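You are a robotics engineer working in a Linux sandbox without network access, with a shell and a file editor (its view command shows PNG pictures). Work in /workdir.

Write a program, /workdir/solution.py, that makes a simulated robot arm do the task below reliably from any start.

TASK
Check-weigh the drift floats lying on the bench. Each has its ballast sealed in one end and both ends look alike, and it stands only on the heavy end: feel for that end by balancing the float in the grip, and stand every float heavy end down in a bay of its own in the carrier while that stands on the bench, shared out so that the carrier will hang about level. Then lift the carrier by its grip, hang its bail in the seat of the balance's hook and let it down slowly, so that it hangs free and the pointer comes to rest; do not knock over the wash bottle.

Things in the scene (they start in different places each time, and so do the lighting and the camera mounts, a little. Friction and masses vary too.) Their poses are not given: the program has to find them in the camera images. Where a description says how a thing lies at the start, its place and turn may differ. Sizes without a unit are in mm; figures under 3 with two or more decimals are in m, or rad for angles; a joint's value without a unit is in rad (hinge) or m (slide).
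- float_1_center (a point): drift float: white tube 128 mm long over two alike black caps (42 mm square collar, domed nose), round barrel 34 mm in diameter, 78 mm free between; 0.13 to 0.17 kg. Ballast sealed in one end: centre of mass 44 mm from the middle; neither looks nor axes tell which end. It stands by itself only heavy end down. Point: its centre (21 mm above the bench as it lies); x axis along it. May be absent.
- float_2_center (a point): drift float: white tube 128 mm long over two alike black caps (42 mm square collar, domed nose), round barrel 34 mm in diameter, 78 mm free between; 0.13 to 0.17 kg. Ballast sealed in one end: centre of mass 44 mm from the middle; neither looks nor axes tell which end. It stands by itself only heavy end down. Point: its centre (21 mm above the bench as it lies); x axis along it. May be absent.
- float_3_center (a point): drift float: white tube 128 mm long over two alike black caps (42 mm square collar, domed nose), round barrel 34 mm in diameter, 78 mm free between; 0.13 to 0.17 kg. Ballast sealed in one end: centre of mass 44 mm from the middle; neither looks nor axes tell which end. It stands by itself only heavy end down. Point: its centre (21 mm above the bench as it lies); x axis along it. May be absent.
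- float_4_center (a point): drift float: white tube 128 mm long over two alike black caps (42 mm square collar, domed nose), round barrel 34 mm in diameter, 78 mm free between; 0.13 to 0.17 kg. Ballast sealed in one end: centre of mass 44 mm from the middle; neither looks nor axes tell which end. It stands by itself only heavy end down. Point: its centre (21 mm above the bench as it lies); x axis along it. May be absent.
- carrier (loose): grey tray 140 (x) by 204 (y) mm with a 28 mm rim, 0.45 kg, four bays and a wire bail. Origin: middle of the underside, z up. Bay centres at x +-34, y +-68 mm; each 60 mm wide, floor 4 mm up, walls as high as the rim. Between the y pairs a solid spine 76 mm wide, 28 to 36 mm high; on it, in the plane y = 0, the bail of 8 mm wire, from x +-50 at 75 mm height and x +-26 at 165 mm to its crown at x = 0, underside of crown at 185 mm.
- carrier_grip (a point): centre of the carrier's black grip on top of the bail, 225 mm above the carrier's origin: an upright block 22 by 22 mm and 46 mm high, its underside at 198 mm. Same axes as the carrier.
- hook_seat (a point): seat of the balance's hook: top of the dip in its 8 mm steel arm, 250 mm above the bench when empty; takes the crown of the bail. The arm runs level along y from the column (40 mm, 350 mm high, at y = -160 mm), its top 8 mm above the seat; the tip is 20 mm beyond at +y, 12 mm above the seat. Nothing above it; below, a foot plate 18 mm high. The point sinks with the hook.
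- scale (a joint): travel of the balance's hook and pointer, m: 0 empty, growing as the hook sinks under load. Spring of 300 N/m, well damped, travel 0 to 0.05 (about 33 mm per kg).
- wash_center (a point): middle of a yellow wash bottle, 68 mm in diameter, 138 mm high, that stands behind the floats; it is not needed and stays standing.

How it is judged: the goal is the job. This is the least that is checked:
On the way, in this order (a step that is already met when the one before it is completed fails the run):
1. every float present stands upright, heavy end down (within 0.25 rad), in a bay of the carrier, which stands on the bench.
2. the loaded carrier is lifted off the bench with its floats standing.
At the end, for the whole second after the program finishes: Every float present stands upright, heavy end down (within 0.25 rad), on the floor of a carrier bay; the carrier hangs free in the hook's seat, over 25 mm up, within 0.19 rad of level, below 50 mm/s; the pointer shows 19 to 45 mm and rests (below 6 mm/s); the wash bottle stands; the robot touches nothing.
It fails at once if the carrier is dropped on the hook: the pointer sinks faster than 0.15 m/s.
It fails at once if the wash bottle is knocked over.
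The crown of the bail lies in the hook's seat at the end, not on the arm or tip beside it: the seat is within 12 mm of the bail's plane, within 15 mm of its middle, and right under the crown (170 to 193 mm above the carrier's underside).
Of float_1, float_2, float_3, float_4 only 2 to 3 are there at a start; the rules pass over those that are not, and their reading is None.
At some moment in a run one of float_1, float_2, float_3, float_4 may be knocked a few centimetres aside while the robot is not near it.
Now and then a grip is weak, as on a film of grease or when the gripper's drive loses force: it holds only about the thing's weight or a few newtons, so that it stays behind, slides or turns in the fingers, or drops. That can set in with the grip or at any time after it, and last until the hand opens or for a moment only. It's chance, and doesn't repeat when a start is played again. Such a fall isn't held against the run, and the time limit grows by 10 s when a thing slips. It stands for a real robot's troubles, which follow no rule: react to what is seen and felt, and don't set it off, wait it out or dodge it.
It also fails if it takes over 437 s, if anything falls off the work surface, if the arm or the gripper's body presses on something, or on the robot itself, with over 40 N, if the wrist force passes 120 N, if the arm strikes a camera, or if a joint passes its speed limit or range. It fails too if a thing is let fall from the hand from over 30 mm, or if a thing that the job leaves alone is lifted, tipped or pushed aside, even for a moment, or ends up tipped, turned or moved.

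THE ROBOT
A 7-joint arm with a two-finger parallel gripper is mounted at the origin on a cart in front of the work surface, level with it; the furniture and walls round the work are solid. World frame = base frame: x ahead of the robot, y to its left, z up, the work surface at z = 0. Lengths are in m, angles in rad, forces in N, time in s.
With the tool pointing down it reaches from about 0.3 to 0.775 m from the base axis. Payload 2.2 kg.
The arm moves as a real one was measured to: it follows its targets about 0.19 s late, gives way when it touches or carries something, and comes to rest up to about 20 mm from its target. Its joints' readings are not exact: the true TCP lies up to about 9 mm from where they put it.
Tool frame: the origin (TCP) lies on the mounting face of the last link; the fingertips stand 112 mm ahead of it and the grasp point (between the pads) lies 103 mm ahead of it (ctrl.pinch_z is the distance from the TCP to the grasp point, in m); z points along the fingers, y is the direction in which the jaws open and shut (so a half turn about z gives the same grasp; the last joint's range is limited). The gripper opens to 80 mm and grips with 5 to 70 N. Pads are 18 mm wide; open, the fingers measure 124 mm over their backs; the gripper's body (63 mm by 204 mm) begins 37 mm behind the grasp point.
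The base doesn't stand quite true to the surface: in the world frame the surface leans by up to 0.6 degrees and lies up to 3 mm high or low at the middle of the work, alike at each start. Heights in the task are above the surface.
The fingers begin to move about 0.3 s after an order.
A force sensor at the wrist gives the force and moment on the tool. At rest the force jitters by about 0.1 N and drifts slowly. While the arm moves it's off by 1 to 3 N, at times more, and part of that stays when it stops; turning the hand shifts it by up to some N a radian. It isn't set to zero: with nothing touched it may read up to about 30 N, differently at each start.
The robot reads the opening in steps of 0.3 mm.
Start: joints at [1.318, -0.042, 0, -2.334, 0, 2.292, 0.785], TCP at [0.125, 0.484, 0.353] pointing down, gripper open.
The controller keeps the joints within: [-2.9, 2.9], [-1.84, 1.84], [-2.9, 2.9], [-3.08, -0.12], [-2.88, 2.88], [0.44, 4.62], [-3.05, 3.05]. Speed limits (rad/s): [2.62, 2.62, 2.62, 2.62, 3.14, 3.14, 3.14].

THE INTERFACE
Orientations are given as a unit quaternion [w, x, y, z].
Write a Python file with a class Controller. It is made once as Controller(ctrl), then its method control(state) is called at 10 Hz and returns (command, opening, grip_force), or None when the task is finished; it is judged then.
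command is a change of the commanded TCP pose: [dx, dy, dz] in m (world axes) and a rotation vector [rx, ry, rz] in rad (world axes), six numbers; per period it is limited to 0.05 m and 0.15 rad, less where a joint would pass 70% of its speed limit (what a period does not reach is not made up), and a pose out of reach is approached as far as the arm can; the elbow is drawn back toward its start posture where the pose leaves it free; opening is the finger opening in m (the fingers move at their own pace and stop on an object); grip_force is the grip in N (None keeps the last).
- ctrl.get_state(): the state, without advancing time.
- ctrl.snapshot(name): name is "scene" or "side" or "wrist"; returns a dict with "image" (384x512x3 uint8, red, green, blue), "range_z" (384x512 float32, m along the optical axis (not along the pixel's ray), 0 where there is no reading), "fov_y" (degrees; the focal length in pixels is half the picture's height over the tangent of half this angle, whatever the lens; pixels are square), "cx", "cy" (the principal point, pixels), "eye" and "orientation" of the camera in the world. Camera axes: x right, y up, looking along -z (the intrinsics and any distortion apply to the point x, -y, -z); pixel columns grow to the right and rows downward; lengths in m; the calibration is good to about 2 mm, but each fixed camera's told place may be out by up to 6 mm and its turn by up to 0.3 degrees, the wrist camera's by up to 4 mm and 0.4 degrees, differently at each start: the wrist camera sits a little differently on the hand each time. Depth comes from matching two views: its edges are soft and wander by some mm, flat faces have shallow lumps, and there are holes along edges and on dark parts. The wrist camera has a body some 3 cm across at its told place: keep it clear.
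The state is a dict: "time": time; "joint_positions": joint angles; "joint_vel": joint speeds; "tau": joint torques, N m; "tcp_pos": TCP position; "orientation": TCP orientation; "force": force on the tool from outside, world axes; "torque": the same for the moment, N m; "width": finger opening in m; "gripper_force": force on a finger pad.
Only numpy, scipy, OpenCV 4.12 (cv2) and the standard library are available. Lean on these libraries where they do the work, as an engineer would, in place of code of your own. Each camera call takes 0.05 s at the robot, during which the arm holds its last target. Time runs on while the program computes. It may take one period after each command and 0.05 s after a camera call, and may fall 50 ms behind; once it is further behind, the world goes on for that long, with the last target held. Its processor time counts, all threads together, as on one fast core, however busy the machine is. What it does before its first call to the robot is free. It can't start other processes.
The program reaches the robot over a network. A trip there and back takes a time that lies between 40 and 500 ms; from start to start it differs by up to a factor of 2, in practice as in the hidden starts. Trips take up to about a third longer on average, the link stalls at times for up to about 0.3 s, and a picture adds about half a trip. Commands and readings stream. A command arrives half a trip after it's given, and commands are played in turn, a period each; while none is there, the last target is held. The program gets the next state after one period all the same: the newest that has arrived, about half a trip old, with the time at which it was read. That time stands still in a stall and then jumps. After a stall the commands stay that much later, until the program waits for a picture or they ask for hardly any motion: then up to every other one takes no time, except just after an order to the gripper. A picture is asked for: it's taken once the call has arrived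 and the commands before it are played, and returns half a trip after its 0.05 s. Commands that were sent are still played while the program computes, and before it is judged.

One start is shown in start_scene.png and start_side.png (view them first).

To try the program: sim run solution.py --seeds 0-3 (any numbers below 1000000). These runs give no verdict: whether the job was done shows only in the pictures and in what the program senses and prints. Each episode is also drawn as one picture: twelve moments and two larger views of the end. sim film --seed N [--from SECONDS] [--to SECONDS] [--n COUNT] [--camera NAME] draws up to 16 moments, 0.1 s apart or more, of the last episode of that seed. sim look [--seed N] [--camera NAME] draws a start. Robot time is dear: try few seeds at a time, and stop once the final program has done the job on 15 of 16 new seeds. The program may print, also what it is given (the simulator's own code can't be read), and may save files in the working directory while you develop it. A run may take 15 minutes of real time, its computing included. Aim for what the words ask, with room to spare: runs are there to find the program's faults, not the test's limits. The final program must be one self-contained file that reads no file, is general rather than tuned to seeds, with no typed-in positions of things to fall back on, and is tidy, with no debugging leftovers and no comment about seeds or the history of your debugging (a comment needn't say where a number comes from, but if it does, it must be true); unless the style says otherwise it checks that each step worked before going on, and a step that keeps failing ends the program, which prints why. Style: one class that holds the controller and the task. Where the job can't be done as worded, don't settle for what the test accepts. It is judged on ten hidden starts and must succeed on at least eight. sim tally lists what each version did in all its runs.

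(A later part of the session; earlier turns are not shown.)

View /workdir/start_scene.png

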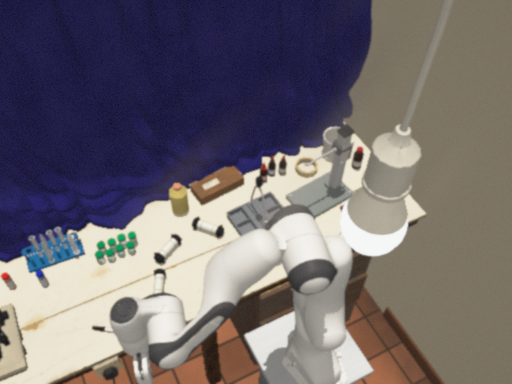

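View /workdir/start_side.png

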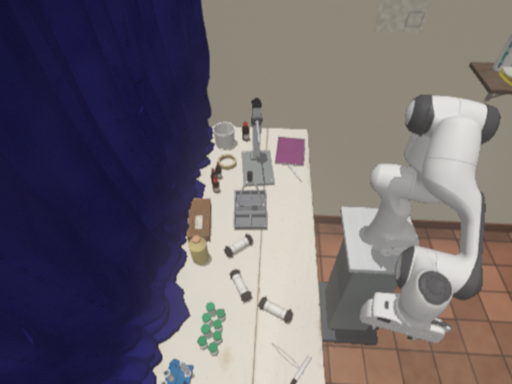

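```bash
cd /workdir/dev; cat > v15.py <<'EOF'
from offline import *
import sys
L,S=load(sys.argv[1]); c=Controller(Fake(S[0][2]))
for nm,d,st,x in S:
    c.state=st; v=c._view(d); c.carrier=x['carrier'] or c._frame([2,2,2],np.eye(3))
    print(nm,round(st['time'],1),[(f.p.round(3),yaw(f)) for f in c._find_floats(v)])
EOF
python3 v15.py 17862130 | head -13; python3 v14.py 17862130 168 173 | cut -c1-200; cd ..; sim film --seed 2 --from 22 --to 72 --n 16 --camera side
```

```text
_overview 2.1 [(array([0.519, 0.173, 0.014]), -0.461), (array([0.409, 0.127, 0.012]), -0.093)]
_overview 4.8 [(array([0.523, 0.174, 0.012]), -0.447), (array([0.413, 0.127, 0.011]), -0.086)]
_overview 7.6 []
_reach 11.4 [(array([0.519, 0.178, 0.016]), -0.439)]
_check_float_in_hand 24.2 []
_reach 47.8 [(array([0.442, 0.27 , 0.018]), 0.542), (array([0.406, 0.122, 0.02 ]), -0.1)]
_raise_upright 55.9 []
_reach 74.8 [(array([0.455, 0.266, 0.06 ]), 0.524), (array([0.39 , 0.149, 0.015]), -0.27)]
_check_float_in_hand 90.6 [(array([ 0.596, -0.056,  0.119]), 0.0)]
_overview 104.9 [(array([ 0.625, -0.053,  0.064]), 0.524)]
_overview 107.9 [(array([ 0.623, -0.055,  0.067]), 0.039), (array([0.383, 0.155, 0.012]), -0.271)]
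_reach 110.7 [(array([0.382, 0.16 , 0.015]), -0.26)]
_check_float_in_hand 124.7 []
bias [(np.float64(191.9), array([-0.01 , -0.001,  0.031, -0.001,  0.075,  0.005])), (np.float64(179.6), array([-0.009,  0.   ,  0.013, -0.013,  0.107, -0.021]))] q6 70.125
168.0 [ 0.495 -0.181  0.198 -0.35   0.767  0.   ] [ 0.505 -0.182  0.173 -0.304  1.122 -0.039] [ 0.003 -0.002  0.005 -0.013 -0.018 -0.011] [-0.64  0.53  0.31 -2.63  0.05  4.27  0.59] [ -2.3  -3.4 -13. 
168.4 [ 0.495 -0.181  0.212 -0.35   0.593  0.   ] [ 0.506 -0.187  0.172 -0.316  1.036 -0.031] [ 0.003 -0.002  0.005 -0.013 -0.018 -0.011] [-0.61  0.46  0.27 -2.64  0.06  4.13  0.62] [ -2.1  -3.6 -14.1
168.6 [ 0.495 -0.181  0.226 -0.35   0.419  0.   ] [ 0.51  -0.188  0.182 -0.32   0.894 -0.023] [ 0.003 -0.002  0.005 -0.013 -0.018 -0.011] [-0.58  0.32  0.25 -2.65  0.08  3.86  0.65] [ -1.7  -3.6 -13.3
168.9 [ 0.495 -0.181  0.24  -0.35   0.245  0.   ] [ 0.505 -0.189  0.199 -0.343  0.719 -0.015] [ 0.003 -0.002  0.005 -0.013 -0.018 -0.011] [-0.54  0.15  0.22 -2.65  0.14  3.52  0.65] [ -2.2  -2.4 -12.4
169.2 [ 0.495 -0.181  0.249 -0.35   0.129  0.   ] [ 0.506 -0.185  0.218 -0.33   0.607 -0.019] [ 0.003 -0.002  0.005 -0.013 -0.018 -0.011] [-0.15  0.05 -0.18 -2.62  0.11  3.28  0.68] [ -2.3  -3.7 -12.9
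169.5 [ 0.496 -0.179  0.256 -0.347  0.105  0.   ] [ 0.505 -0.184  0.224 -0.339  0.447 -0.007] [ 0.003 -0.002  0.005 -0.013 -0.018 -0.011] [-0.04  0.01 -0.31 -2.54 -0.01  3.    0.79] [ -1.7  -4.4 -13.2
169.9 [ 0.501 -0.163  0.294 -0.315  0.148  0.   ] [ 0.506 -0.185  0.24  -0.344  0.285 -0.002] [ 0.003 -0.002  0.005 -0.013 -0.018 -0.011] [-0.05 -0.01 -0.3  -2.43 -0.01  2.7   0.79] [ -1.6  -3.5 -12.6
170.2 [ 0.511 -0.133  0.366 -0.254  0.229  0.   ] [ 0.506 -0.185  0.247 -0.344  0.23  -0.002] [ 0.003 -0.002  0.005 -0.013 -0.018 -0.011] [-0.08 -0.01 -0.27 -2.38 -0.01  2.6   0.79] [ -1.8  -4.  -12.7
170.5 [ 0.518 -0.111  0.417 -0.211  0.286  0.   ] [ 0.514 -0.176  0.263 -0.324  0.245  0.   ] [ 0.003 -0.002  0.005 -0.013 -0.018 -0.011] [-0.1  -0.03 -0.23 -2.36 -0.01  2.58  0.79] [ -2.   -4.3 -13.3
170.8 [ 0.519 -0.106  0.43  -0.201  0.3    0.   ] [ 0.527 -0.149  0.324 -0.27   0.309  0.004] [ 0.003 -0.002  0.005 -0.013 -0.018 -0.011] [-0.1  -0.13 -0.17 -2.33 -0.03  2.51  0.8 ] [ -3.3  -4.3 -12.7
171.1 [ 0.519 -0.106  0.43  -0.201  0.3    0.   ] [ 0.532 -0.121  0.397 -0.217  0.387  0.005] [ 0.003 -0.002  0.005 -0.013 -0.018 -0.011] [-0.1  -0.24 -0.12 -2.28 -0.03  2.43  0.8 ] [ -2.4  -2.9 -12.4
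172.1 [ 0.523 -0.129  0.419 -0.165  0.262  0.   ] [ 0.534 -0.108  0.426 -0.193  0.421  0.002] [ 0.003 -0.002  0.005 -0.013 -0.018 -0.011] [-0.1  -0.28 -0.09 -2.26 -0.03  2.4   0.8 ] [ -2.   -3.7 -12.7
172.4 [ 0.533 -0.188  0.391 -0.076  0.169  0.   ] [ 0.534 -0.108  0.426 -0.193  0.421  0.001] [ 0.003 -0.002  0.005 -0.013 -0.018 -0.011] [-0.1  -0.28 -0.09 -2.26 -0.03  2.4   0.8 ] [ -2.3  -3.3 -12.5
172.7 [ 0.544 -0.255  0.359  0.026  0.062  0.   ] [ 0.531 -0.116  0.422 -0.189  0.404 -0.006] [ 0.003 -0.002  0.005 -0.013 -0.018 -0.011] [-0.12 -0.27 -0.09 -2.25 -0.03  2.39  0.78] [ -2.3  -3.2 -12.7
picture: /workdir/pics/part_0_2.png
```

View /workdir/pics/part_0_2.png

```bash
cd /workdir; sim film --seed 2 --from 48 --to 76 --n 16 --camera scene
```

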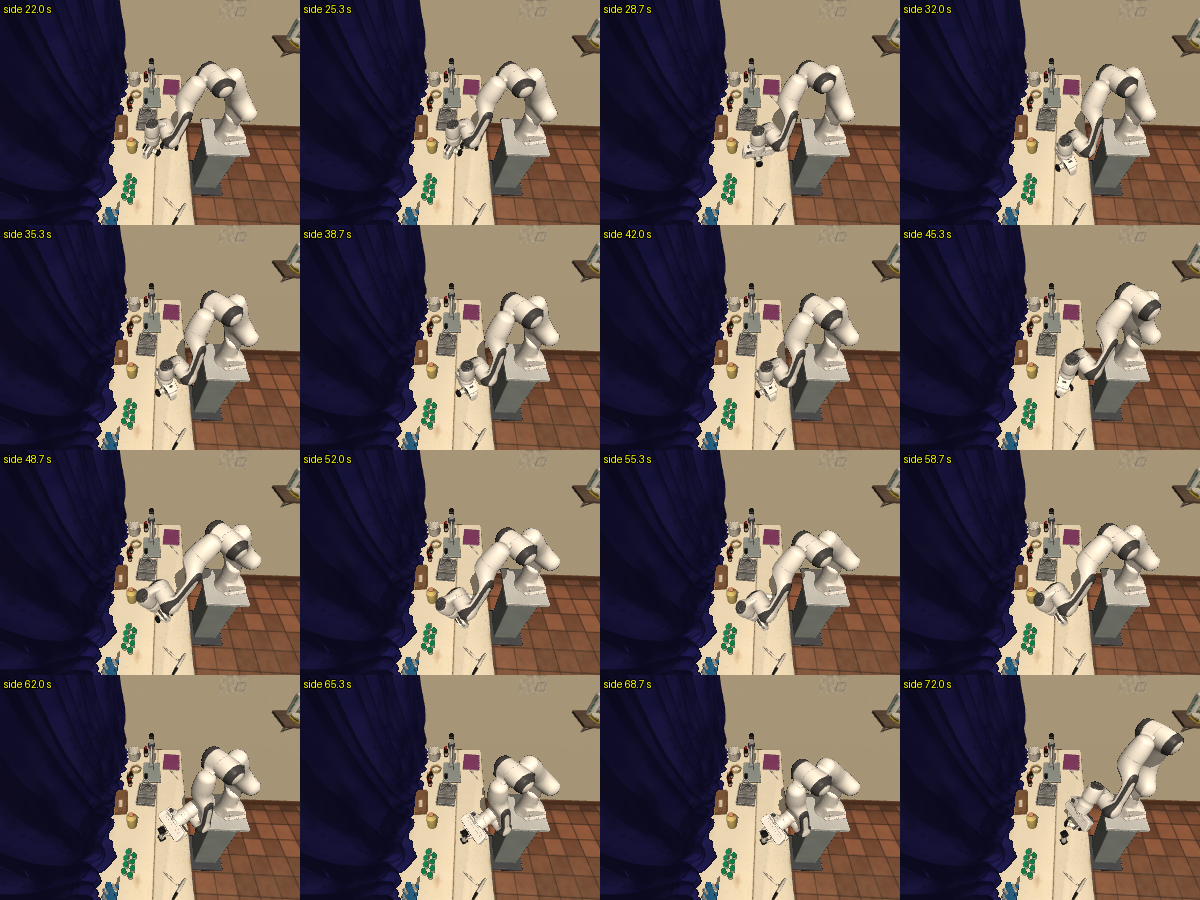

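```text
picture: /workdir/pics/part_1_2.png
```

View /workdir/pics/part_1_2.png

```bash
cd /workdir; sim film --seed 2 --from 56 --to 74 --n 16 --camera wrist
```

View /workdir/pics/part_2_2.png

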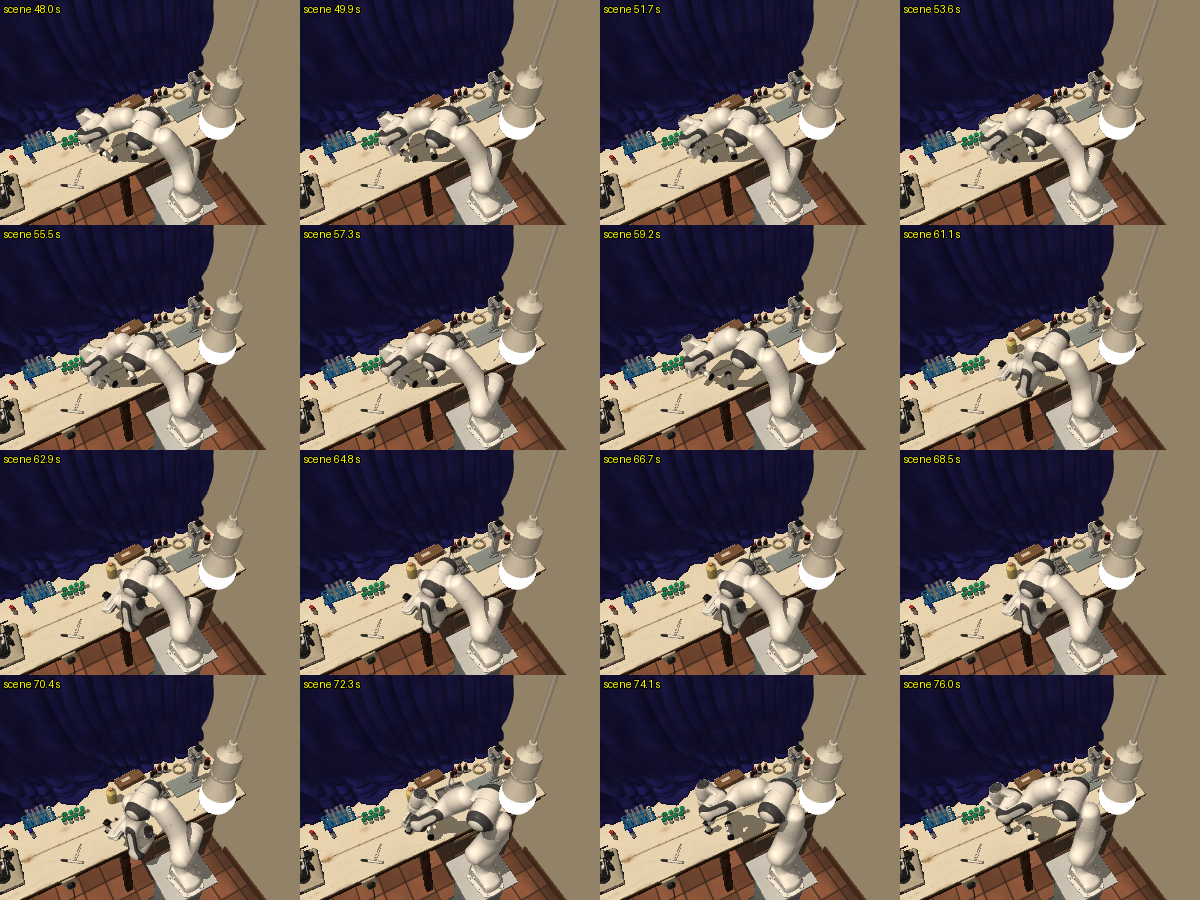

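```text
picture: /workdir/pics/part_2_2.png
```

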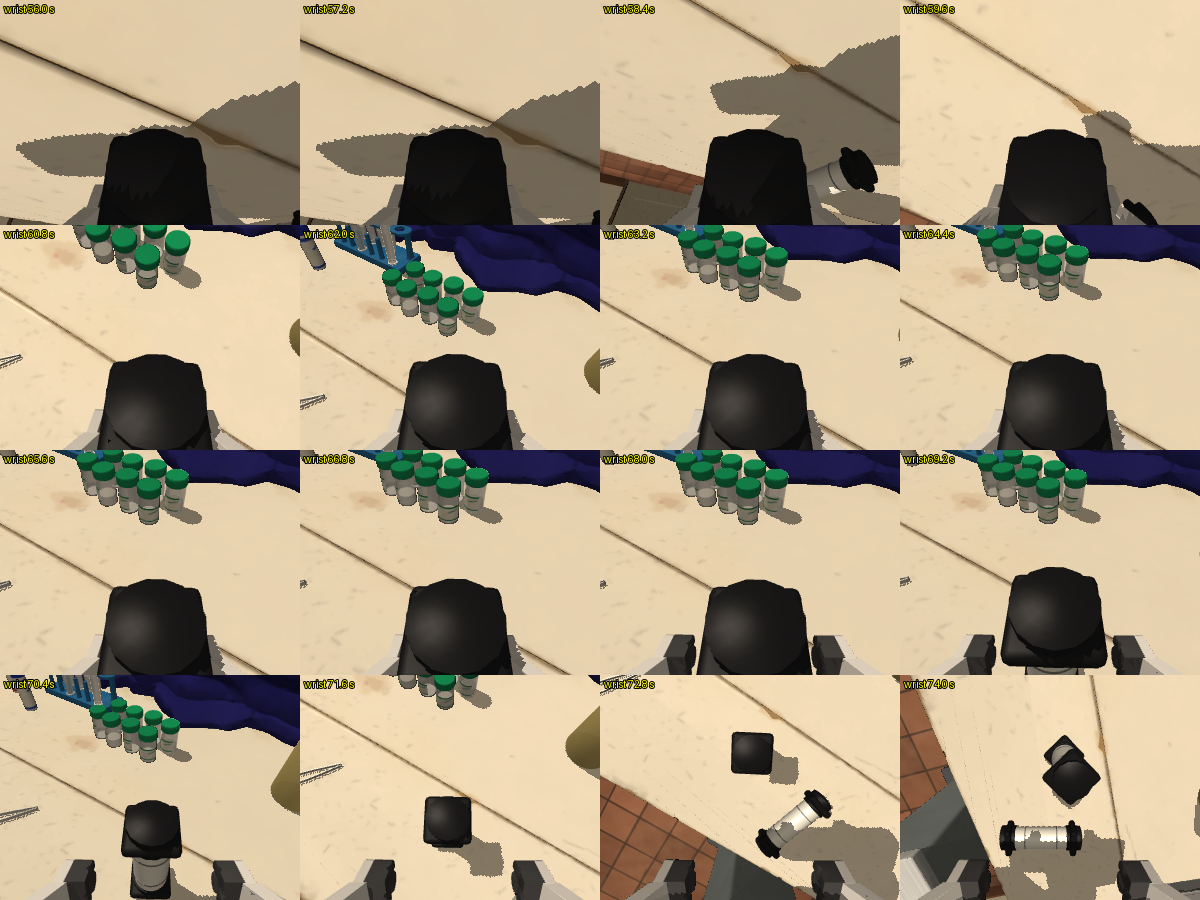

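```bash
cd /workdir; cat > dev/ed.py <<'EOF'
import re
s=open('/workdir/solution.py').read()
def rep(a,b):
    global s
    assert s.count(a)==1,(s.count(a),a); s=s.replace(a,b)
def fn(name,body):
    "replace a method"
    global s
    m=re.search(r'    def %s\(.*?(?=\n    def |\n    @static|\n    # ---|\Z)'%name,s,re.S); assert m,name
    s=s[:m.start()]+(body.strip('\n')+'\n' if body.strip() else '')+s[m.end()+(0 if body.strip() else 1):]
def save(): open('/workdir/solution.py','w').write(s)
EOF
cat > dev/p1.py <<'EOF'
from ed import *
rep("    MAX_FAILURES = 8\n","    DEADLINE = 432.0\n    MAX_FAILURES = 8\n    ARM_STIFFNESS = 500.0   # N/m, vertically at the hand\n")
rep("[0.026, 0, 0.165], [0, 0, 0.189]])","[0.026, 0, 0.165],\n                     [0.012, 0, 0.183], [0, 0, 0.189]])")
rep("        self.bias = np.zeros(6)     # added to the pose to make up for friction and sag\n",
"        self.bias = np.zeros(6)     # added to the pose to make up for the joints' friction\n        self.sag = 0.0              # added to its height to make up for the carrier's weight\n")
rep('''        self.state = state
        try:
''','''        self.state = state
        if state["time"] > self.DEADLINE:
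            self._say("giving up: time has run out")
            return None
        try:
''')
rep("self.pose[:3] + self.bias[:3] - self","self.pose[:3] + self.bias[:3] + self.sag * self.UP - self")
rep('''        return np.min([tray, self._box_distance(quarter, [0, 0, 0.016], [0.064, 0.038, 0.016]),''','''        return np.min([tray, self._box_distance(quarter, [0, 0, 0.018], [0.064, 0.014, 0.018]),''')
fn('_recover','''
    def _recover(self):
        """Put down whatever is still in the fingers and get clear of it."""
        yield from self._rest(watch_grip=False)
        if self.held and self._grip_lost():
            self.held = None
        if self.held and self.held.kind == "carrier":
            yield from self._return_carrier()
        elif self.held:
            yield from self._move(self._raised(self.pose, np.clip(0.17 - self._height(self.pose), 0, 0.05)), 0.1)
            yield from self._check_float_in_hand()
            yield from self._set_down()
        yield from self._release(0.06)
        yield from self._withdraw()
''')
rep('''            item = yield from self._stand_on_bench()
''','''            yield from self._set_down()
            item = yield from self._release(0.064)
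            yield from self._withdraw()
''')
fn('_stand_on_bench','')
fn('_weigh','''
    def _weigh(self, item):
        """Feel for the heavy end, then lay the float down with its light end outward."""
        item, grasp = yield from self._reach(item, self._middle_grasps, 0.06)
        hover = self.pose.copy()
        tare = yield from self._wrench()
        yield from self._grasp(item, grasp, self.BARREL_WIDTH)
        if self.held.R[0, 0] < 0:
            self._swap_ends()
        # The sensor's offset depends on the last motion, so come to the tare's pose from above.
        yield from self._move(self._raised(hover, 0.025), 0.1)
        yield from self._move(hover, 0.1)
        yield from self._rest()
        moment = self._ballast_moment((yield from self._wrench()) - tare)
        slope = self.held.R[2, 0]
        yield from self._check_float_in_hand()
        sunk = self.held.R[2, 0] - slope
        if abs(sunk) > 0.15:
            heavy_at_camera = sunk > 0
            self._say("the float has tipped toward its heavy end")
        elif 0.025 < abs(moment) < 0.14:
            heavy_at_camera = moment > 0
            self._say(f"ballast moment {moment:+.3f} N m")
        else:
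            raise RuntimeError(f"the ballast moment is not clear: {moment:+.3f} N m")
        loaded = yield from self._set_down(turn=np.pi * heavy_at_camera)
        item = yield from self._release(0.06)
        if (self._ballast_moment(loaded - (yield from self._wrench())) > 0) != heavy_at_camera:
            raise RuntimeError("the moment at the release contradicts the weighing")
        return item

    def _swap_ends(self):
        self.held.R = self.held.R @ np.diag([-1.0, -1.0, 1.0])
''')
fn('_raise_upright','''
    def _raise_upright(self, item):
        """Take a weighed float with a leaning hand and swing its light end up."""
        item, grasp = yield from self._reach(item, lambda f: [(self._leaning_grasp(f), 0.0)], 0.06)
        yield from self._grasp(item, grasp, self.BARREL_WIDTH)
        if self.held.R[0, 0] < 0:
            self._swap_ends()
        lifted = self._raised(grasp, 0.09)
        lifted[3] = self._azimuth(lifted)
        yield from self._move(lifted, 0.15)
        lifted[2] += 0.04
        lifted[4] = np.pi / 2 - self.LEAN
        yield from self._move(lifted)
''')
fn('_bay_pose','''
    def _resting_pitch(self):
        """The nearest pitch at which the held float lies level or stands upright."""
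        level = np.arctan2(self.held.R[2, 0], self.held.R[0, 0])
        return np.clip(level + np.pi / 2 * np.round((self.pose[4] - level) / (np.pi / 2)), -0.65, 1.2)

    def _bay_pose(self, bay):
        """Hand pose at which the held float stands on the floor of a bay."""
        pitch = self._resting_pitch()
        yaw = self._pose_of(self.carrier, hand=False)[3]
        if pitch < 0.5:
            yaw += np.sign(self.BAYS[bay, 1]) * np.pi / 2
        pose = np.r_[0, 0, 0, yaw, pitch, 0]
        item = self._compose(self._frame_of(pose), self.held)
        if not self._is_upright(item):
            raise RuntimeError("the float cannot be held upright")
        pose[:3] = self._out_of(self.carrier, self.BAYS[bay]) - item.p + self.FLOAT_HALF * item.R[:, 0]
        if self._gap(pose, self._obstacles(), self.held.width) < -0.004:
            raise RuntimeError("there is no room for the hand at the bay")
        return pose
''')
fn('_insert','''
    def _insert(self, bay):
        """Stand the upright float in a bay."""
        front = self._raised(self._bay_pose(bay), 0.05)
        front[:3] -= np.clip(np.hypot(*front[:2]) - 0.48, 0.03, 0.07) * self.carrier.R[:, 0]
        yield from self._travel(front)
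        for _ in range(3):
            view, _ = yield from self._check_float_in_hand()
            self.carrier = self._fit_carrier(view, self.carrier, level=True)
            seated = self._bay_pose(bay)
            yield from self._move(self._raised(seated, 0.052), 0.1)
            yield from self._move(self._raised(seated, 0.036), 0.1)
            yield from self._settle()
            stopped = yield from self._touch_down(seated[2], 0.014)
            if stopped < 0.006:
                yield from self._release(self.held.width + 0.022)
                yield from self._withdraw()
                self._say(f"float set into bay {bay + 1}")
                return
            self._say(f"float stopped {1000 * stopped:.0f} mm above the bay's floor")
            yield from self._move(self._raised(seated, 0.06), 0.1)
        raise RuntimeError("the float does not go into its bay")
''')
fn('_check_float_in_hand','''
    def _check_float_in_hand(self):
        """Look at the held float and follow it if it has slipped; returns the view and whether it had."""
        view = yield from self._look()
        points = self._into(view.hand, view.xyz[view.smooth & (view.height > 0.008)])
        points = self._thin(points[(abs(points[:, 1]) < 0.024) & (np.linalg.norm(points, axis=1) < 0.13)], 0.003)
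        # Between the pads it can only turn about the jaw axis and slide.
        guesses = [self._compose(self._frame(np.zeros(3), Rotation.from_euler("y", angle).as_matrix()),
                                 self._frame(self.held.p + slide * self.held.R[:, 0], self.held.R))
                   for angle in np.linspace(-0.8, 0.8, 21) for slide in np.linspace(-0.018, 0.018, 7)]
        seen = max(guesses, key=lambda guess: self._support(self._float_distance, points, guess, 0.002))
        near = points[abs(self._float_distance(self._into(seen, points))) < 0.005]
        if len(near) < 60:
            raise RuntimeError("the float is not where it was gripped")
        seen = self._fit(self._float_distance, near, seen, [0, 2, 4])
        turned = np.linalg.norm(np.cross(seen.R[:, 0], self.held.R[:, 0]))
        slipped = turned > 0.07 or np.linalg.norm(seen.p - self.held.p) > 0.005
        if slipped:
            self._say("the float has shifted in the fingers")
            self.held.p, self.held.R = seen.p, seen.R
        return view, slipped
''')
fn('_free_spot','''
    def _free_spot(self, turn):
        """The nearest roomy hand pose at which the held float rests on the bench.

        If `turn` is given, it is the hand's yaw from the outward direction, and there
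        must be room for the leaning grip as well.
        """
        regrasp = turn is not None
        if not regrasp:
            turn = np.pi * (self.pose[3] - self._azimuth(self.pose) > 2.2)
        pitch = self._resting_pitch()
        obstacles = self._obstacles()
        best, best_score = None, -np.inf
        spots = [(radius * np.cos(azimuth), radius * np.sin(azimuth))
                 for radius in np.linspace(0.5 if pitch > 0.7 else 0.46, 0.58, 5)
                 for azimuth in np.linspace(-0.2, 0.72, 17)]
        for xy in sorted(spots, key=lambda xy: np.linalg.norm(xy - self.pose[:2])):
            penalty = 0.04 * np.linalg.norm(xy - self.pose[:2])
            if best_score > 0.03 - penalty:
                break
            pose = np.r_[xy, 0.0, self._azimuth(xy) + turn, pitch, self.pose[5]]
            item = self._compose(self._frame_of(pose), self.held)
            rise = abs(item.R[2, 0])
            pose[2] = max(self.FLOAT_HALF * rise, self.LYING_HEIGHT + 0.04 * rise) - self._height(item.p)
            item.p[2] += pose[2]
            gap = self._gap(pose, obstacles)
            if regrasp:
                gap = min(gap, self._gap(self._leaning_grasp(item), obstacles, 0.06))
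            if min(gap, 0.03) - penalty > best_score:
                best, best_score = pose, min(gap, 0.03) - penalty
        if best_score < -0.01:
            raise RuntimeError("there is no free spot on the bench")
        return best
''')
fn('_set_down','''
    def _set_down(self, turn=None):
        """Lower the held float onto a free spot; returns the wrench just before it lands."""
        for _ in range(3):
            spot = self._free_spot(turn)
            yield from self._travel(self._raised(spot, 0.05))
            _, slipped = yield from self._check_float_in_hand()
            if slipped:
                continue
            yield from self._move(self._raised(spot, 0.018), 0.1)
            yield from self._settle(0.005)
            loaded = yield from self._wrench()
            if (yield from self._touch_down(spot[2], 0.014)) < 0.01:
                return loaded
        raise RuntimeError("the float does not come down on the bench")
''')
rep('''        if self._on_hook(self.carrier):
            yield from self._move(self._hook_pose(self._crown_from_seat(self.carrier)[1], self.OVER_SEAT), 0.04)
        else:
            yield from self._move(self._raised(grasp, 0.04), 0.05)
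            yield from self._check_carrier_in_hand()
''','''        for self.sag in np.linspace(0, (4.4 + 1.5 * self.float_count) / self.ARM_STIFFNESS, 6):
            yield from self._tick()
        if self._on_hook(self.carrier):
            yield from self._move(self._hook_pose(self._crown_from_seat(self.carrier)[1], self.OVER_SEAT), 0.04)
        else:
            yield from self._move(self._raised(grasp, 0.05), 0.06)
            yield from self._check_carrier_in_hand()
''')
rep('''        for _ in range(3):
            yield from self._settle()
            if not (yield from self._check_carrier''','''        for _ in range(3):
            yield from self._settle(0.004)
            if not (yield from self._check_carrier''')
fn('_check_carrier_in_hand','''
    def _check_carrier_in_hand(self):
        """Bring the carrier's frame in the hand up to date; True if it had shifted."""
        view = yield from self._look()
        points = self._thin(view.xyz[view.smooth & (view.height > 0.007)], 0.006)
        carrier = self._compose(view.hand, self.held)
        guesses = (self._frame(carrier.p - slide * self.UP, carrier.R) for slide in np.arange(0, 0.04, 0.004))
        seen = max(guesses, key=lambda guess: self._support(self._carrier_distance, points, guess, 0.003))
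        seen = self._relative(view.hand, self._fit_carrier(view, seen))
        shift = np.linalg.norm(self._out_of(seen, self.CROWN) - self._out_of(self.held, self.CROWN))
        self.held.p, self.held.R = seen.p, seen.R
        if self._into(seen, np.zeros(3))[2] > self.GRIP_TOP - 0.006:
            raise RuntimeError("the carrier's grip is sliding out of the fingers")
        return shift > 0.003
''')
fn('_let_down','''
    def _let_down(self, tare, weight):
        """Hand the carrier's weight over to the spring, then let go."""
        give = 1 / self.SPRING + 1 / self.ARM_STIFFNESS
        empty = self._hook_pose(0.0, 0.0)[2]
        goal = empty - 0.85 * weight * give
        for _ in range(4):
            while self.pose[2] > goal and tare - self.state["force"][2] > -1.5:
                self.pose[2] = max(goal, self.pose[2] - 0.018 * self.PERIOD)
                yield from self._tick(trim=True)
            yield from self._rest()
            load = tare - (yield from self._wrench())[2]
            goal = self.pose[2] - load * give
            if load < 0.4 or goal < empty - 1.5 * weight * give:
                break
        if load > 1.0:
            raise RuntimeError("the hook does not take the carrier's weight")
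        self.carrier = self._compose(self._hand(), self.held)
        self.held = None
        # Opened slowly, the fingers let the carrier find its level without swinging.
        for self.opening in np.arange(self.GRIP_WIDTH - 0.002, self.GRIP_WIDTH + 0.016, 0.0006):
            yield from self._tick()
        yield from self._release(0.06)
        yield from self._move(self._raised(self.pose, 0.08), 0.08)
''')
rep('''        yield from self._touch_down(spot[2], 0.01, threshold=5.0)
        self.carrier = yield from self._release(0.06)
        yield from self._withdraw()
''','''        yield from self._touch_down(spot[2], 0.04, threshold=5.0)
        self.carrier = self._compose(self._hand(), self.held)
''')
rep('''        over = self._out_of(self.hook, [0.0, 0.0, 0.14])
        yield from self._travel(np.r_[over, self._pose_of(self.hook, hand=False)[3], 0.1, 0.0])
''','''        over = self._out_of(self.hook, [-0.05, 0.01, 0.14])
        yield from self._travel(np.r_[over, self._pose_of(self.hook, hand=False)[3], 0.3, 0.0])
''')
rep("axis=0).max() < 0.002:","axis=0).max() < 0.004:")
rep('''                yield from self._move(self._raised(again, 0.034), 0.12)
                yield from self._settle()''','''                yield from self._move(self._raised(again, 0.034), 0.12)
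                yield from self._settle(0.004)''')
rep('''        yield from self._move(self._raised(grasp, 0.045), 0.1)
        yield from self._settle()''','''        yield from self._move(self._raised(grasp, 0.045), 0.1)
        yield from self._settle(0.004)''')
rep('''        self.held.p[1] = 0.0 if kind == "float" else self.held.p[1]
        self.held.kind, self.held.width, self.held.outline = kind, self.state["width"], None
''','''        self.held.kind, self.held.width = kind, self.state["width"]
        if kind == "float":
            # The jaws centre the float and square it to themselves.
            axis = self.held.R[:, 0] * [1, 0, 1] / np.hypot(*self.held.R[[0, 2], 0])
            self.held.p[1], self.held.R = 0.0, np.c_[axis, [0, 1, 0], np.cross(axis, [0, 1, 0])]
''')
rep('''        self.held = None
        self.opening = opening
''','''        self.held = None
        self.pose, self.sag = self._raised(self.pose, self.sag), 0.0
        self.opening = opening
''')
fn('_withdraw','''
    def _withdraw(self):
        """Back the open hand out along its fingers and stand it up again."""
        pose = self.pose.copy()
        pose[:3] -= (0.06 if pose[4] > 0.7 else 0.045) * self._frame_of(pose).R[:, 2]
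        pose[4] = min(pose[4], 0.92)
        yield from self._move(pose, 0.1)
        if pose[4] > 0.7:
            # The wrist passes its stretched posture calmly only in the plane of the arm.
            pose[2:4] = 0.3, self._azimuth(pose)
            yield from self._travel(pose)
            pose[4] = 0.2
            yield from self._move(pose)
''')
fn('_travel','''
    def _paths(self, start, goal):
        """Corners of possible paths: straight, then ever higher, then by way of the robot's side."""
        yield [start, goal]
        inward = lambda pose, by: pose * np.r_[[1 - by / np.hypot(*pose[:2])] * 2, np.ones(4)]
        for back, ahead in ((0.0, 0.0), (0.06, 0.0), (0.0, 0.06)):
            ends = inward(start, back), inward(goal, ahead)
            for height in np.arange(max(start[2], goal[2]), 0.52, 0.04):
                tops = [self._raised(end, height - end[2]) for end in ends]
                yield [start, ends[0], *tops, ends[1], goal]

    def _travel(self, goal):
        """Move to a pose by the first path that keeps clear of everything."""
        obstacles = self._obstacles()
        room = min(0.03, self._gap(self.pose, obstacles), self._gap(goal, obstacles)) - 0.004
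        for corners in self._paths(self.pose.copy(), goal):
            poses = (a + share * (b - a) for a, b in zip(corners, corners[1:])
                     for share in np.linspace(0, 1, int(np.linalg.norm((b - a) * [50, 50, 50, 6, 6, 6])) + 2)[1:])
            if all(self._gap(pose, obstacles) >= room for pose in poses):
                for corner in corners[1:]:
                    if np.abs(corner - self.pose).max() > 1e-6:
                        yield from self._move(corner, 0.2 if self.held else 0.3)
                return
        raise RuntimeError("there is no free path")
''')
fn('_touch_down','''
    def _touch_down(self, expected, beyond, threshold=2.0):
        """Lower the hand until its load meets a support; returns the height over `expected`."""
        free = (yield from self._wrench())[2]
        pressing = 0
        while self._hand().p[2] > expected - beyond and self.pose[2] > expected - beyond - 0.02:
            speed = 0.018 if self.pose[2] > expected + 0.002 else 0.008
            self.pose[2] -= speed * self.PERIOD
            yield from self._tick(trim=True)
            pressing = pressing + 1 if self.state["force"][2] - free > threshold else 0
            if pressing == 2:
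                self.pose[2] = max(self.pose[2], self._hand().p[2] - threshold / self.ARM_STIFFNESS)
                return self._hand().p[2] - expected
        raise RuntimeError("the load has met no support")
''')
rep('''            error = self._error()
            miss = max(np.linalg.norm(error[:3]), 0.15 * np.linalg.norm(error[3:]))
            if miss < tolerance:
                return
            self.bias += error
        if miss > 0.008:
''','''            if self._miss() < tolerance:
                return
            self.bias += self._error()
        if self._miss() > 0.008:
''')
rep('''    def _tick(self,''','''    def _miss(self):
        error = self._error()
        return max(np.linalg.norm(error[:3]), 0.15 * np.linalg.norm(error[3:]))

    def _tick(self,''')
rep('''        yield from self._tick()
        return view
''','''        yield from self._tick()
        # A large error is left where the robot had to cut a command short.
        error = np.r_[self.pose[:3] - view.hand.p,
                      Rotation.from_matrix(self._frame_of(self.pose).R @ view.hand.R.T).as_rotvec()]
        if np.linalg.norm(error[3:]) > 0.07:
            self.bias += error
        return view
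''')
fn('_survey','''
    def _survey(self):
        """Find the carrier and all floats again."""
        self.opening = 0.08
        view = yield from self._overview(self._azimuth(self.carrier.p), np.hypot(*self.carrier.p[:2]) - 0.055)
        self.carrier = self._find_carrier(view)
        found = self._find_floats(view)
        for azimuth in (0.5, -0.45, 0.95):
            more = self._find_floats((yield from self._overview(azimuth)))
            found += [f for f in more if all(np.linalg.norm(f.p - g.p) > 0.035 for g in found)]
            if len(found) >= self.float_count:
                break
        self.floats = found
        if len(found) < self.float_count:
            raise RuntimeError("a float is missing")
        self.float_count = len(found)
''')
rep("radius=0.53, height=0.43","radius=0.51, height=0.43")
rep("((0.55, 0.53, 0.43),","((0.55, 0.51, 0.45),")
fn('_outline','')
rep('''score = np.sum(abs(self._carrier_distance(self._into(frame, near))) < 0.004)''','''score = self._support(self._carrier_distance, near, frame, 0.004)''')
rep('''    def _fit(self,''','''    def _support(self, distance, points, frame, band):
        """How many of the points lie on the surface of a shape."""
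        return np.sum(abs(distance(self._into(frame, points))) < band)

    def _fit(self,''')
rep("for band in (0.025, 0.008, 0.004):","for band in (0.016, 0.008, 0.004):")
save()
EOF
cd dev; python3 p1.py; python3 - <<'EOF'
s=open('tail.py').read()
a=s.index('    def _outline'); b=s.index('    def _fit_carrier')
s=s[:a]+'''    def _fit(s,d,p,f,free,**k):
        r=super()._fit(d,p,f,free,**k)
        if free==[0,2,4] and VERBOSE: s._say('  in hand n %d dp %s turn %.3f'%(len(p),s._into(s.held,r.p),np.cross(s.held.R[:,0],r.R[:,0])[1]))
        return r
'''+s[b:]
open('tail.py','w').write(s)
EOF
./run.sh 1,3
```

```text
seed 1: stopped at 225.33 s: the program stopped with an error, or used up its computing time (225.33 s, 0.34 s of it while the program computed)
  peaks (forces smoothed over 0.04 s; joint_speed as a share of its limit): {'wrist_N': 3.88, 'joint_speed': 0.58}
  printed:
    Traceback (most recent call last):
      File "/workdir/dev/traced.py", line 1152, in control
        if r is None or len(s.L)%300==0: s.dump()
                                         ~~~~~~^^
      File "/workdir/dev/traced.py", line 1157, in dump
        with open('/workdir/data/r_%s.pkl'%s.tag,'ab') as f: _pk.dump((s.L[getattr(s,'n',0):],s.S),f)
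                                                             ~~~~~~~~^^^^^^^^^^^^^^^^^^^^^^^^^^^^^^^^
    OSError: [Errno 27] File too large
    tag 18740630
    [  7.8 s]   carrier _find_carrier [ 0.618  -0.0907  0.0024] d [ 0.0032 -0.0036  0.0034] ypr [ 0.3353  0.0207 -0.0053]
    [  7.8 s]   hook [ 0.595  -0.323   0.2551] d [ 0.0014 -0.0029  0.0023] h 0.2506
    [  7.8 s] found 3 floats, the carrier and the hook
    [ 14.6 s]   settle _reach 2.1s err [ 0.0003  0.0006 -0.001   0.0031  0.0006 -0.0026] q [ 0.2   0.29  0.04 -2.58 -0.06  2.88  0.98]
    [ 17.2 s]   settle _grasp 0.9s err [-0.0001  0.0003 -0.0009  0.0049  0.0014 -0.0039] q [ 0.23  0.4   0.01 -2.55 -0.05  2.96  0.98]
    [ 18.5 s]   grasp [0.4278 0.1096 0.0198 0.0979 0.0066 0.    ] w 0.0331 f 50 held [-0.      0.      0.0008] [ 1.     -0.     -0.0035]
    [ 21.8 s]   moment -0.081 fz -1.23
    [ 22.7 s]   in hand n 584 dp [-0.0009  0.     -0.0004] turn 0.018
    [ 22.7 s] ballast moment -0.081 N m
    [ 24.5 s]   in hand n 565 dp [-0.001   0.     -0.0004] turn 0.018
    [ 26.3 s]   settle _set_down 0.9s err [ 0.001  -0.0011  0.0017  0.0106  0.0013  0.0202] q [ 0.2   0.37  0.   -2.5  -0.04  2.87  0.84]
    [ 29.2 s]   touch 0.0001 err [-0.     -0.0012]
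    [ 31.1 s]   moment -0.077 fz -1.53
    [ 35.6 s]   settle _reach 1.0s err [-0.0011  0.0012 -0.0002  0.013   0.0077  0.0004] q [ 0.2   0.52  0.   -2.07 -0.01  2.11  0.8 ]
    [ 37.7 s]   settle _grasp 0.9s err [-0.0009  0.001  -0.0011  0.0121  0.0075  0.    ] q [ 0.2   0.59  0.   -2.05 -0.01  2.17  0.8 ]
    [ 39.0 s]   grasp [ 0.472   0.0966  0.0218  0.2005 -0.4792  0.    ] w 0.0337 f 3 held [-0.0187  0.      0.0134] [ 0.8847  0.     -0.4661]
    [ 40.1 s] step failed: the float has slipped out of the fingers
    [ 46.6 s]   carrier _find_carrier [ 0.6181 -0.0919  0.0027] d [ 0.0025 -0.0028  0.0033] ypr [ 0.3181  0.015  -0.018 ]
    [ 49.3 s]   survey [(None, array([-0.098,  0.225,  0.023])), (None, array([0.045, 0.455, 0.026])), (None, array([-0.071,  0.469,  0.027]))]
    [ 54.0 s]   settle _reach 0.9s err [-0.0012  0.0012  0.      0.0002  0.0013 -0.0211] q [ 0.23  0.33 -0.02 -2.51  0.02  2.85  0.74]
    [ 57.5 s]   settle _grasp 1.8s err [-0.0007  0.001  -0.0004 -0.0015 -0.0002 -0.0004] q [ 0.21  0.43 -0.01 -2.49  0.02  2.92  0.76]
    [ 58.8 s]   grasp [0.4517 0.0928 0.0201 0.2019 0.0063 0.    ] w 0.0331 f 50 held [-0.0005  0.      0.0004] [ 1.     -0.     -0.0041]
    [ 62.1 s]   moment -0.082 fz -1.57
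    [ 63.0 s]   in hand n 566 dp [-0.0011  0.     -0.0006] turn 0.009
    [ 63.0 s] ballast moment -0.082 N m
    [ 64.7 s]   in hand n 581 dp [-0.0011  0.     -0.0007] turn 0.009
    [ 66.6 s]   settle _set_down 1.0s err [ 0.0004  0.0007  0.0025 -0.0106 -0.0043  0.0078] q [ 0.23  0.38  0.02 -2.5   0.01  2.87  0.78]
    [ 69.4 s]   touch 0.0002 err [-0.0002 -0.0004]
    [ 71.2 s]   moment -0.076 fz -1.47
    [ 75.5 s]   settle _reach 0.9s err [-0.0004 -0.0019  0.0007 -0.0081  0.0028 -0.0023] q [ 0.26  0.52  0.   -2.07  0.01  2.12  0.78]
    [ 77.6 s]   settle _grasp 0.9s err [-0.0001 -0.0019 -0.0003 -0.008   0.0028 -0.0019] q [ 0.26  0.59  0.   -2.05  0.01  2.17  0.78]
    [ 79.0 s]   grasp [ 0.4652  0.1231  0.0217  0.2547 -0.4796  0.    ] w 0.0331 f 50 held [-0.019   0.      0.0126] [ 0.8846  0.     -0.4664]
    [ 84.9 s]   in hand n 338 dp [-0.0004  0.     -0.0004] turn 0.022
    [ 87.7 s]   settle _set_down 1.9s err [-0.002   0.0001  0.0013  0.001   0.0039  0.0065] q [ 0.36  0.73 -0.1  -2.62  0.    4.43  0.86]
    [ 90.9 s]   touch 0.0021 err [-0.0004  0.0003]
    [102.9 s]   settle _reach 2.0s err [-0.0012  0.0007 -0.0016  0.0003  0.0008  0.0007] q [ 0.31  0.17 -0.04 -2.38 -0.2   2.54 -0.59]
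    [105.9 s]   settle _grasp 1.8s err [ 0.0003  0.0001 -0.0006  0.0006  0.0014 -0.0015] q [ 0.32  0.25 -0.05 -2.38 -0.22  2.62 -0.56]
    [107.3 s]   grasp [ 0.4875  0.1246  0.1106  1.8084 -0.12    0.    ] w 0.0416 f 50 held [0.0062 0.     0.0472] [-0.1223  0.     -0.9925]
    [110.8 s]   in hand n 812 dp [0.0009 0.     0.0003] turn -0.011
    [110.8 s]   carrier _insert [ 0.6181 -0.0905  0.0022] d [ 0.0001  0.0014 -0.0005] ypr [ 0.3345  0.0147 -0.0182]
    [115.8 s]   settle _insert 3.1s err [-0.0003  0.0001 -0.      0.0007  0.0007  0.001 ] q [ 0.07  0.44 -0.07 -1.95 -0.13  2.43 -1.02]
    [119.7 s]   touch 0.0003 err [-0.0005 -0.0002]
    [122.0 s] float set into bay 1
    [125.9 s]   carrier _find_carrier [ 0.618  -0.0919  0.0028] d [ 0.0019 -0.0029  0.0033] ypr [ 0.3403  0.0143 -0.0153]
    [128.5 s]   survey [(0, array([0.04 , 0.068, 0.068])), (None, array([0.055, 0.454, 0.024])), (None, array([-0.06 ,  0.47 ,  0.025]))]
    [135.7 s]   settle _reach 2.6s err [-0.0002  0.001  -0.0008  0.001   0.0007 -0.0125] q [ 0.58  0.64  0.02 -1.92 -0.04  2.55 -0.67]
    [138.3 s]   settle _grasp 1.0s err [ 0.      0.0006 -0.001   0.0006 -0.0003 -0.0085] q [ 0.59  0.71  0.01 -1.89 -0.03  2.6  -0.67]
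    [139.7 s]   grasp [ 0.515   0.3532  0.0196  2.0751 -0.0078  0.    ] w 0.0331 f 50 held [0.0005 0.     0.001 ] [-1.     -0.     -0.0045]
    [143.0 s]   moment 0.068 fz -1.55
    [143.9 s]   in hand n 569 dp [0.0009 0.     0.0005] turn 0.008
    [143.9 s] ballast moment +0.068 N m
    [148.5 s]   in hand n 564 dp [0.001  0.     0.0005] turn 0.010
    [150.3 s]   settle _set_down 0.9s err [ 0.0025 -0.0011  0.0019  0.0068 -0.0104  0.0145] q [ 0.27  0.42  0.04 -2.4  -0.06  2.8  -2.29]
    [153.3 s]   touch -0.0003 err [-0.     -0.0007]
    [155.2 s]   moment 0.098 fz -1.46
    [164.2 s]   settle _reach 1.8s err [-0.0022 -0.0009  0.0012 -0.0053  0.0177 -0.0006] q [ 0.38  0.58 -0.07 -1.96  0.06  2.08  0.77]
    [166.4 s]   settle _grasp 1.0s err [ 0.0003  0.0002 -0.0012  0.0008  0.0004 -0.0001] q [ 0.35  0.65 -0.03 -1.94  0.03  2.11  0.78]
    [167.7 s]   grasp [ 0.4855  0.1589  0.0218  0.2941 -0.4793  0.    ] w 0.0331 f 50 held [-0.0177  0.      0.013 ] [ 0.8823  0.     -0.4707]
    [177.4 s]   in hand n 371 dp [ 0.0002  0.     -0.0022] turn -0.028
    [177.4 s]   carrier _insert [ 0.6156 -0.0879  0.002 ] d [-0.0024  0.0041 -0.0008] ypr [ 0.3522  0.0141 -0.0155]
    [183.4 s]   settle _insert 4.0s err [-0.0009  0.0007  0.0002 -0.0007 -0.0012  0.0083] q [-1.17  0.93  0.62 -2.11 -1.12  3.7   0.73]
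    [187.0 s]   touch -0.0019 err [-0.0011  0.0006]
    [192.6 s] float set into bay 2
    [194.7 s]   carrier _find_carrier [ 0.6185 -0.092   0.0029] d [ 0.0031 -0.0028  0.0033] ypr [ 0.3412  0.0182 -0.0095]
    [197.3 s]   survey [(1, array([-0.029, -0.067,  0.068])), (0, array([0.039, 0.068, 0.067])), (None, array([-0.061,  0.47 ,  0.022]))]
    [202.1 s]   settle _reach 1.0s err [ 0.0017  0.0003  0.0011 -0.006  -0.0067  0.0018] q [ 0.59  0.43  0.09 -2.32 -0.07  2.75  0.4 ]
    [204.7 s]   settle _grasp 0.9s err [ 0.0019  0.0005  0.0001 -0.0036 -0.0051  0.0044] q [ 0.64  0.52  0.04 -2.3  -0.05  2.81  0.39]
    [206.0 s]   grasp [0.4006 0.3307 0.0188 1.122  0.0013 0.    ] w 0.0331 f 50 held [ 0.0012  0.     -0.0001] [ 1.     -0.      0.0001]
    [209.3 s]   moment -0.079 fz -1.47
    [210.3 s]   in hand n 575 dp [-0.0006  0.     -0.0007] turn 0.008
    [210.3 s] ballast moment -0.079 N m
    [212.4 s]   in hand n 568 dp [-0.0006  0.     -0.0007] turn 0.008
    [214.3 s]   settle _set_down 1.0s err [ 0.0014  0.0021  0.003   0.0058 -0.0009 -0.0191] q [ 0.72  0.48 -0.05 -2.3   0.05  2.78  0.73]
    [217.1 s]   touch 0.0002 err [0.0001 0.0005]
    [219.0 s]   moment -0.079 fz -1.49
    [223.3 s]   settle _reach 0.9s err [ 0.0004 -0.0012  0.0014 -0.0075 -0.0002  0.0085] q [ 0.68  0.66 -0.01 -1.81  0.01  2.    0.76]
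seed 3: stopped at 194.54 s: the program stopped with an error, or used up its computing time (194.54 s, 0.25 s of it while the program computed)
  peaks (forces smoothed over 0.04 s; joint_speed as a share of its limit): {'wrist_N': 7.76, 'joint_speed': 0.48}
  printed:
    Traceback (most recent call last):
      File "/workdir/dev/traced.py", line 1152, in control
        if r is None or len(s.L)%300==0: s.dump()
                                         ~~~~~~^^
      File "/workdir/dev/traced.py", line 1157, in dump
        with open('/workdir/data/r_%s.pkl'%s.tag,'ab') as f: _pk.dump((s.L[getattr(s,'n',0):],s.S),f)
                                                             ~~~~~~~~^^^^^^^^^^^^^^^^^^^^^^^^^^^^^^^^
    OSError: [Errno 27] File too large
    tag 18740630
    [  7.9 s]   carrier _find_carrier [ 0.5733 -0.0137  0.0001] d [ 0.0004 -0.0014  0.0028] ypr [-0.0563  0.0062  0.0046]
    [  7.9 s]   hook [ 0.5672 -0.3227  0.2542] d [ 0.002  -0.0016  0.0032] h 0.2515
    [  7.9 s] found 2 floats, the carrier and the hook
    [ 17.3 s]   settle _reach 1.8s err [ 0.0002  0.0008 -0.0014 -0.0013  0.0002 -0.0146] q [ 0.32  0.27  0.   -2.62 -0.03  2.89 -0.99]
    [ 19.9 s]   settle _grasp 0.9s err [-0.0003  0.001  -0.0013  0.0002  0.001  -0.016 ] q [ 0.33  0.38 -0.01 -2.59 -0.03  2.98 -0.99]
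    [ 21.3 s]   grasp [ 0.4063  0.138   0.0191  2.1147 -0.0087  0.    ] w 0.0331 f 50 held [0.0011 0.     0.0013] [-1.     -0.     -0.0039]
    [ 24.6 s]   moment -0.061 fz -1.48
    [ 25.6 s]   in hand n 600 dp [0.0008 0.     0.0008] turn 0.020
    [ 25.6 s] ballast moment -0.061 N m
    [ 28.8 s]   in hand n 599 dp [0.0007 0.     0.0007] turn 0.022
    [ 30.6 s]   settle _set_down 0.9s err [-0.002   0.0029  0.001   0.0143  0.0158 -0.0176] q [ 0.79  0.38 -0.11 -2.51  0.08  2.89  0.71]
    [ 33.4 s]   touch 0.0012 err [-0.0012  0.0011]
    [ 35.4 s]   moment -0.054 fz -1.41
    [ 40.0 s]   settle _reach 1.1s err [-0.0003 -0.0011 -0.0009 -0.0124 -0.0015  0.0012] q [ 0.68  0.53 -0.02 -2.06  0.02  2.11  0.76]
    [ 42.2 s]   settle _grasp 1.0s err [-0.0002 -0.001  -0.0017 -0.0118 -0.0012  0.0014] q [ 0.67  0.6  -0.02 -2.04  0.02  2.17  0.76]
    [ 43.6 s]   grasp [ 0.3829  0.2958  0.0201  0.6657 -0.482   0.    ] w 0.0331 f 50 held [-0.0184  0.      0.0139] [ 0.8853 -0.     -0.465 ]
    [ 49.4 s]   in hand n 392 dp [ 0.0005  0.     -0.002 ] turn -0.002
    [ 51.3 s]   settle _set_down 0.9s err [-0.0005 -0.0022  0.004   0.0148 -0.0067 -0.0026] q [ 0.74  0.73 -0.07 -2.62  0.    4.42  0.83]
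    [ 53.7 s]   touch 0.0018 err [-0.0004 -0.0011]
    [ 66.5 s]   settle _reach 0.9s err [-0.0032 -0.0019  0.0006 -0.0133 -0.012   0.0015] q [ 0.8   0.26 -0.   -2.26 -0.17  2.5  -0.54]
    [ 69.6 s]   settle _grasp 1.9s err [-0.0011 -0.0018  0.0003 -0.0021  0.0009  0.0011] q [ 0.86  0.33 -0.05 -2.26 -0.19  2.58 -0.51]
    [ 70.8 s]   grasp [ 0.3779  0.3767  0.1086  2.2662 -0.12    0.    ] w 0.0416 f 50 held [0.0054 0.     0.0465] [-0.121   0.     -0.9927]
    [ 76.9 s]   in hand n 833 dp [0.0014 0.     0.0003] turn -0.016
    [ 76.9 s]   carrier _insert [ 0.5724 -0.0138  0.0001] d [-0.0009 -0.0001 -0.    ] ypr [-0.0672  0.0062  0.0047]
    [ 81.7 s]   settle _insert 2.9s err [-0.0003 -0.0005 -0.     -0.0039  0.0002  0.003 ] q [ 0.19  0.43 -0.09 -1.96 -0.11  2.36 -0.52]
    [ 85.7 s]   touch -0.0000 err [-0.0006 -0.0004]
    [ 88.1 s] float set into bay 1
    [ 91.5 s]   carrier _find_carrier [ 0.5722 -0.0135  0.0002] d [ 0.0012 -0.001   0.0022] ypr [-0.073   0.0086 -0.002 ]
    [ 93.9 s]   survey [(0, array([0.035, 0.07 , 0.069])), (None, array([-0.047,  0.282,  0.021]))]
    [ 99.6 s]   settle _reach 2.0s err [-0.001  -0.0001 -0.0008  0.0033  0.002  -0.0026] q [ 0.44  0.6   0.02 -1.99 -0.04  2.59  0.04]
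    [102.3 s]   settle _grasp 0.9s err [ 0.0008  0.0015 -0.0014  0.0065  0.0041 -0.0057] q [ 0.45  0.67  0.01 -1.98 -0.04  2.65  0.04]
    [103.6 s]   grasp [ 0.5402  0.2708  0.0196  1.2283 -0.0015  0.    ] w 0.0331 f 50 held [0.0018 0.     0.0014] [-1.     -0.      0.0046]
    [107.0 s]   moment -0.074 fz -1.37
    [107.9 s]   in hand n 598 dp [0.0001 0.     0.0013] turn 0.013
    [107.9 s] ballast moment -0.074 N m
    [110.4 s]   in hand n 594 dp [0.0002 0.     0.0011] turn 0.016
    [112.3 s]   settle _set_down 0.9s err [-0.0018  0.0013  0.0022  0.0121  0.0065 -0.03  ] q [ 0.57  0.53 -0.08 -2.19  0.06  2.71  0.72]
    [115.4 s]   touch -0.0001 err [0.0009 0.0015]
    [117.4 s]   moment -0.064 fz -1.27
    [122.0 s]   settle _reach 1.0s err [ 0.0004 -0.0004 -0.0008 -0.0104  0.0004 -0.0009] q [ 0.5   0.73 -0.02 -1.68  0.02  1.93  0.76]
    [124.1 s]   settle _grasp 0.9s err [ 0.0007 -0.0002 -0.0018 -0.0097  0.0003 -0.0009] q [ 0.5   0.8  -0.02 -1.66  0.02  1.98  0.76]
    [125.4 s]   grasp [ 0.5061  0.2682  0.0211  0.4941 -0.4808  0.    ] w 0.0331 f 50 held [-0.0172  0.      0.0133] [ 0.8846  0.     -0.4664]
    [135.2 s]   in hand n 377 dp [ 0.0003  0.     -0.0016] turn 0.004
    [135.2 s]   carrier _insert [ 0.5721 -0.0106  0.0032] d [-0.0001  0.0029  0.003 ] ypr [-0.0652  0.0086 -0.0021]
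    [139.0 s]   settle _insert 2.0s err [-0.0003  0.0007  0.0014  0.0007 -0.0011  0.005 ] q [-0.22  0.64  0.02 -2.57 -0.12  4.3   0.76]
    [142.8 s]   touch -0.0011 err [-0.0008  0.0002]
    [148.3 s] float set into bay 2
    [150.5 s]   carrier _find_carrier [ 0.5748 -0.0135  0.0003] d [ 0.0038 -0.0011  0.0021] ypr [-0.0396  0.0023 -0.008 ]
    [153.1 s]   survey [(0, array([0.035, 0.068, 0.069])), (1, array([-0.037, -0.067,  0.068]))]
    [156.5 s]   hook [ 0.567  -0.3236  0.2546] d [-0.0002 -0.0009  0.0004] h 0.2519
    [159.1 s]   carrier _hang_carrier [ 0.5739 -0.0147 -0.0002] d [-0.0009 -0.0012 -0.0004] ypr [-0.0189  0.0184 -0.0055]
    [161.9 s]   settle _hang_carrier 1.9s err [-0.0021  0.0004  0.0018  0.0019  0.0002  0.0098] q [-0.04  0.13  0.02 -2.08 -0.01  2.23  0.8 ]
    [164.7 s]   settle _grasp 1.0s err [ 0.0007  0.0007 -0.0011  0.0008  0.0013  0.0101] q [-0.04  0.18  0.02 -2.13 -0.01  2.33  0.8 ]
    [166.1 s]   grasp [ 0.5699 -0.0134  0.2208 -0.0189  0.0184 -0.0055] w 0.0216 f 69 held [ 0.0002 -0.001   0.2221] [ 1.     -0.0085  0.0016]
    [169.1 s]   carrier _check_carrier_in_hand [ 0.5733 -0.0159  0.0416] d [-0.0024  0.0001  0.0013] ypr [-0.0528  0.0181 -0.0132]
    [174.4 s]   settle _hang_carrier 2.2s err [-0.0001  0.0004  0.      0.0012 -0.0004  0.0015] q [-0.37  0.23 -0.06 -1.79  0.02  2.03  0.3 ]
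    [175.4 s]   carrier _check_carrier_in_hand [ 0.5662 -0.2588  0.096 ] d [-0.     -0.0001  0.0004] ypr [ 0.017  -0.0036 -0.0007]
    [179.2 s]   carrier _check_carrier_in_hand [ 0.5677 -0.3232  0.0957] d [0.0001 0.0001 0.0002] ypr [ 0.0117 -0.0017 -0.003 ]
    [185.1 s]   settle _hang_carrier 4.8s err [-0.0005  0.0004 -0.0005  0.0002  0.0015 -0.0025] q [-0.51  0.33 -0.01 -1.69  0.01  2.03  0.21]
    [185.1 s]   let down weight 7.36
seed 1 drawn, picture: /workdir/pics/film_11_1.png
seed 3 drawn, picture: /workdir/pics/film_11_3.png
2 run
```

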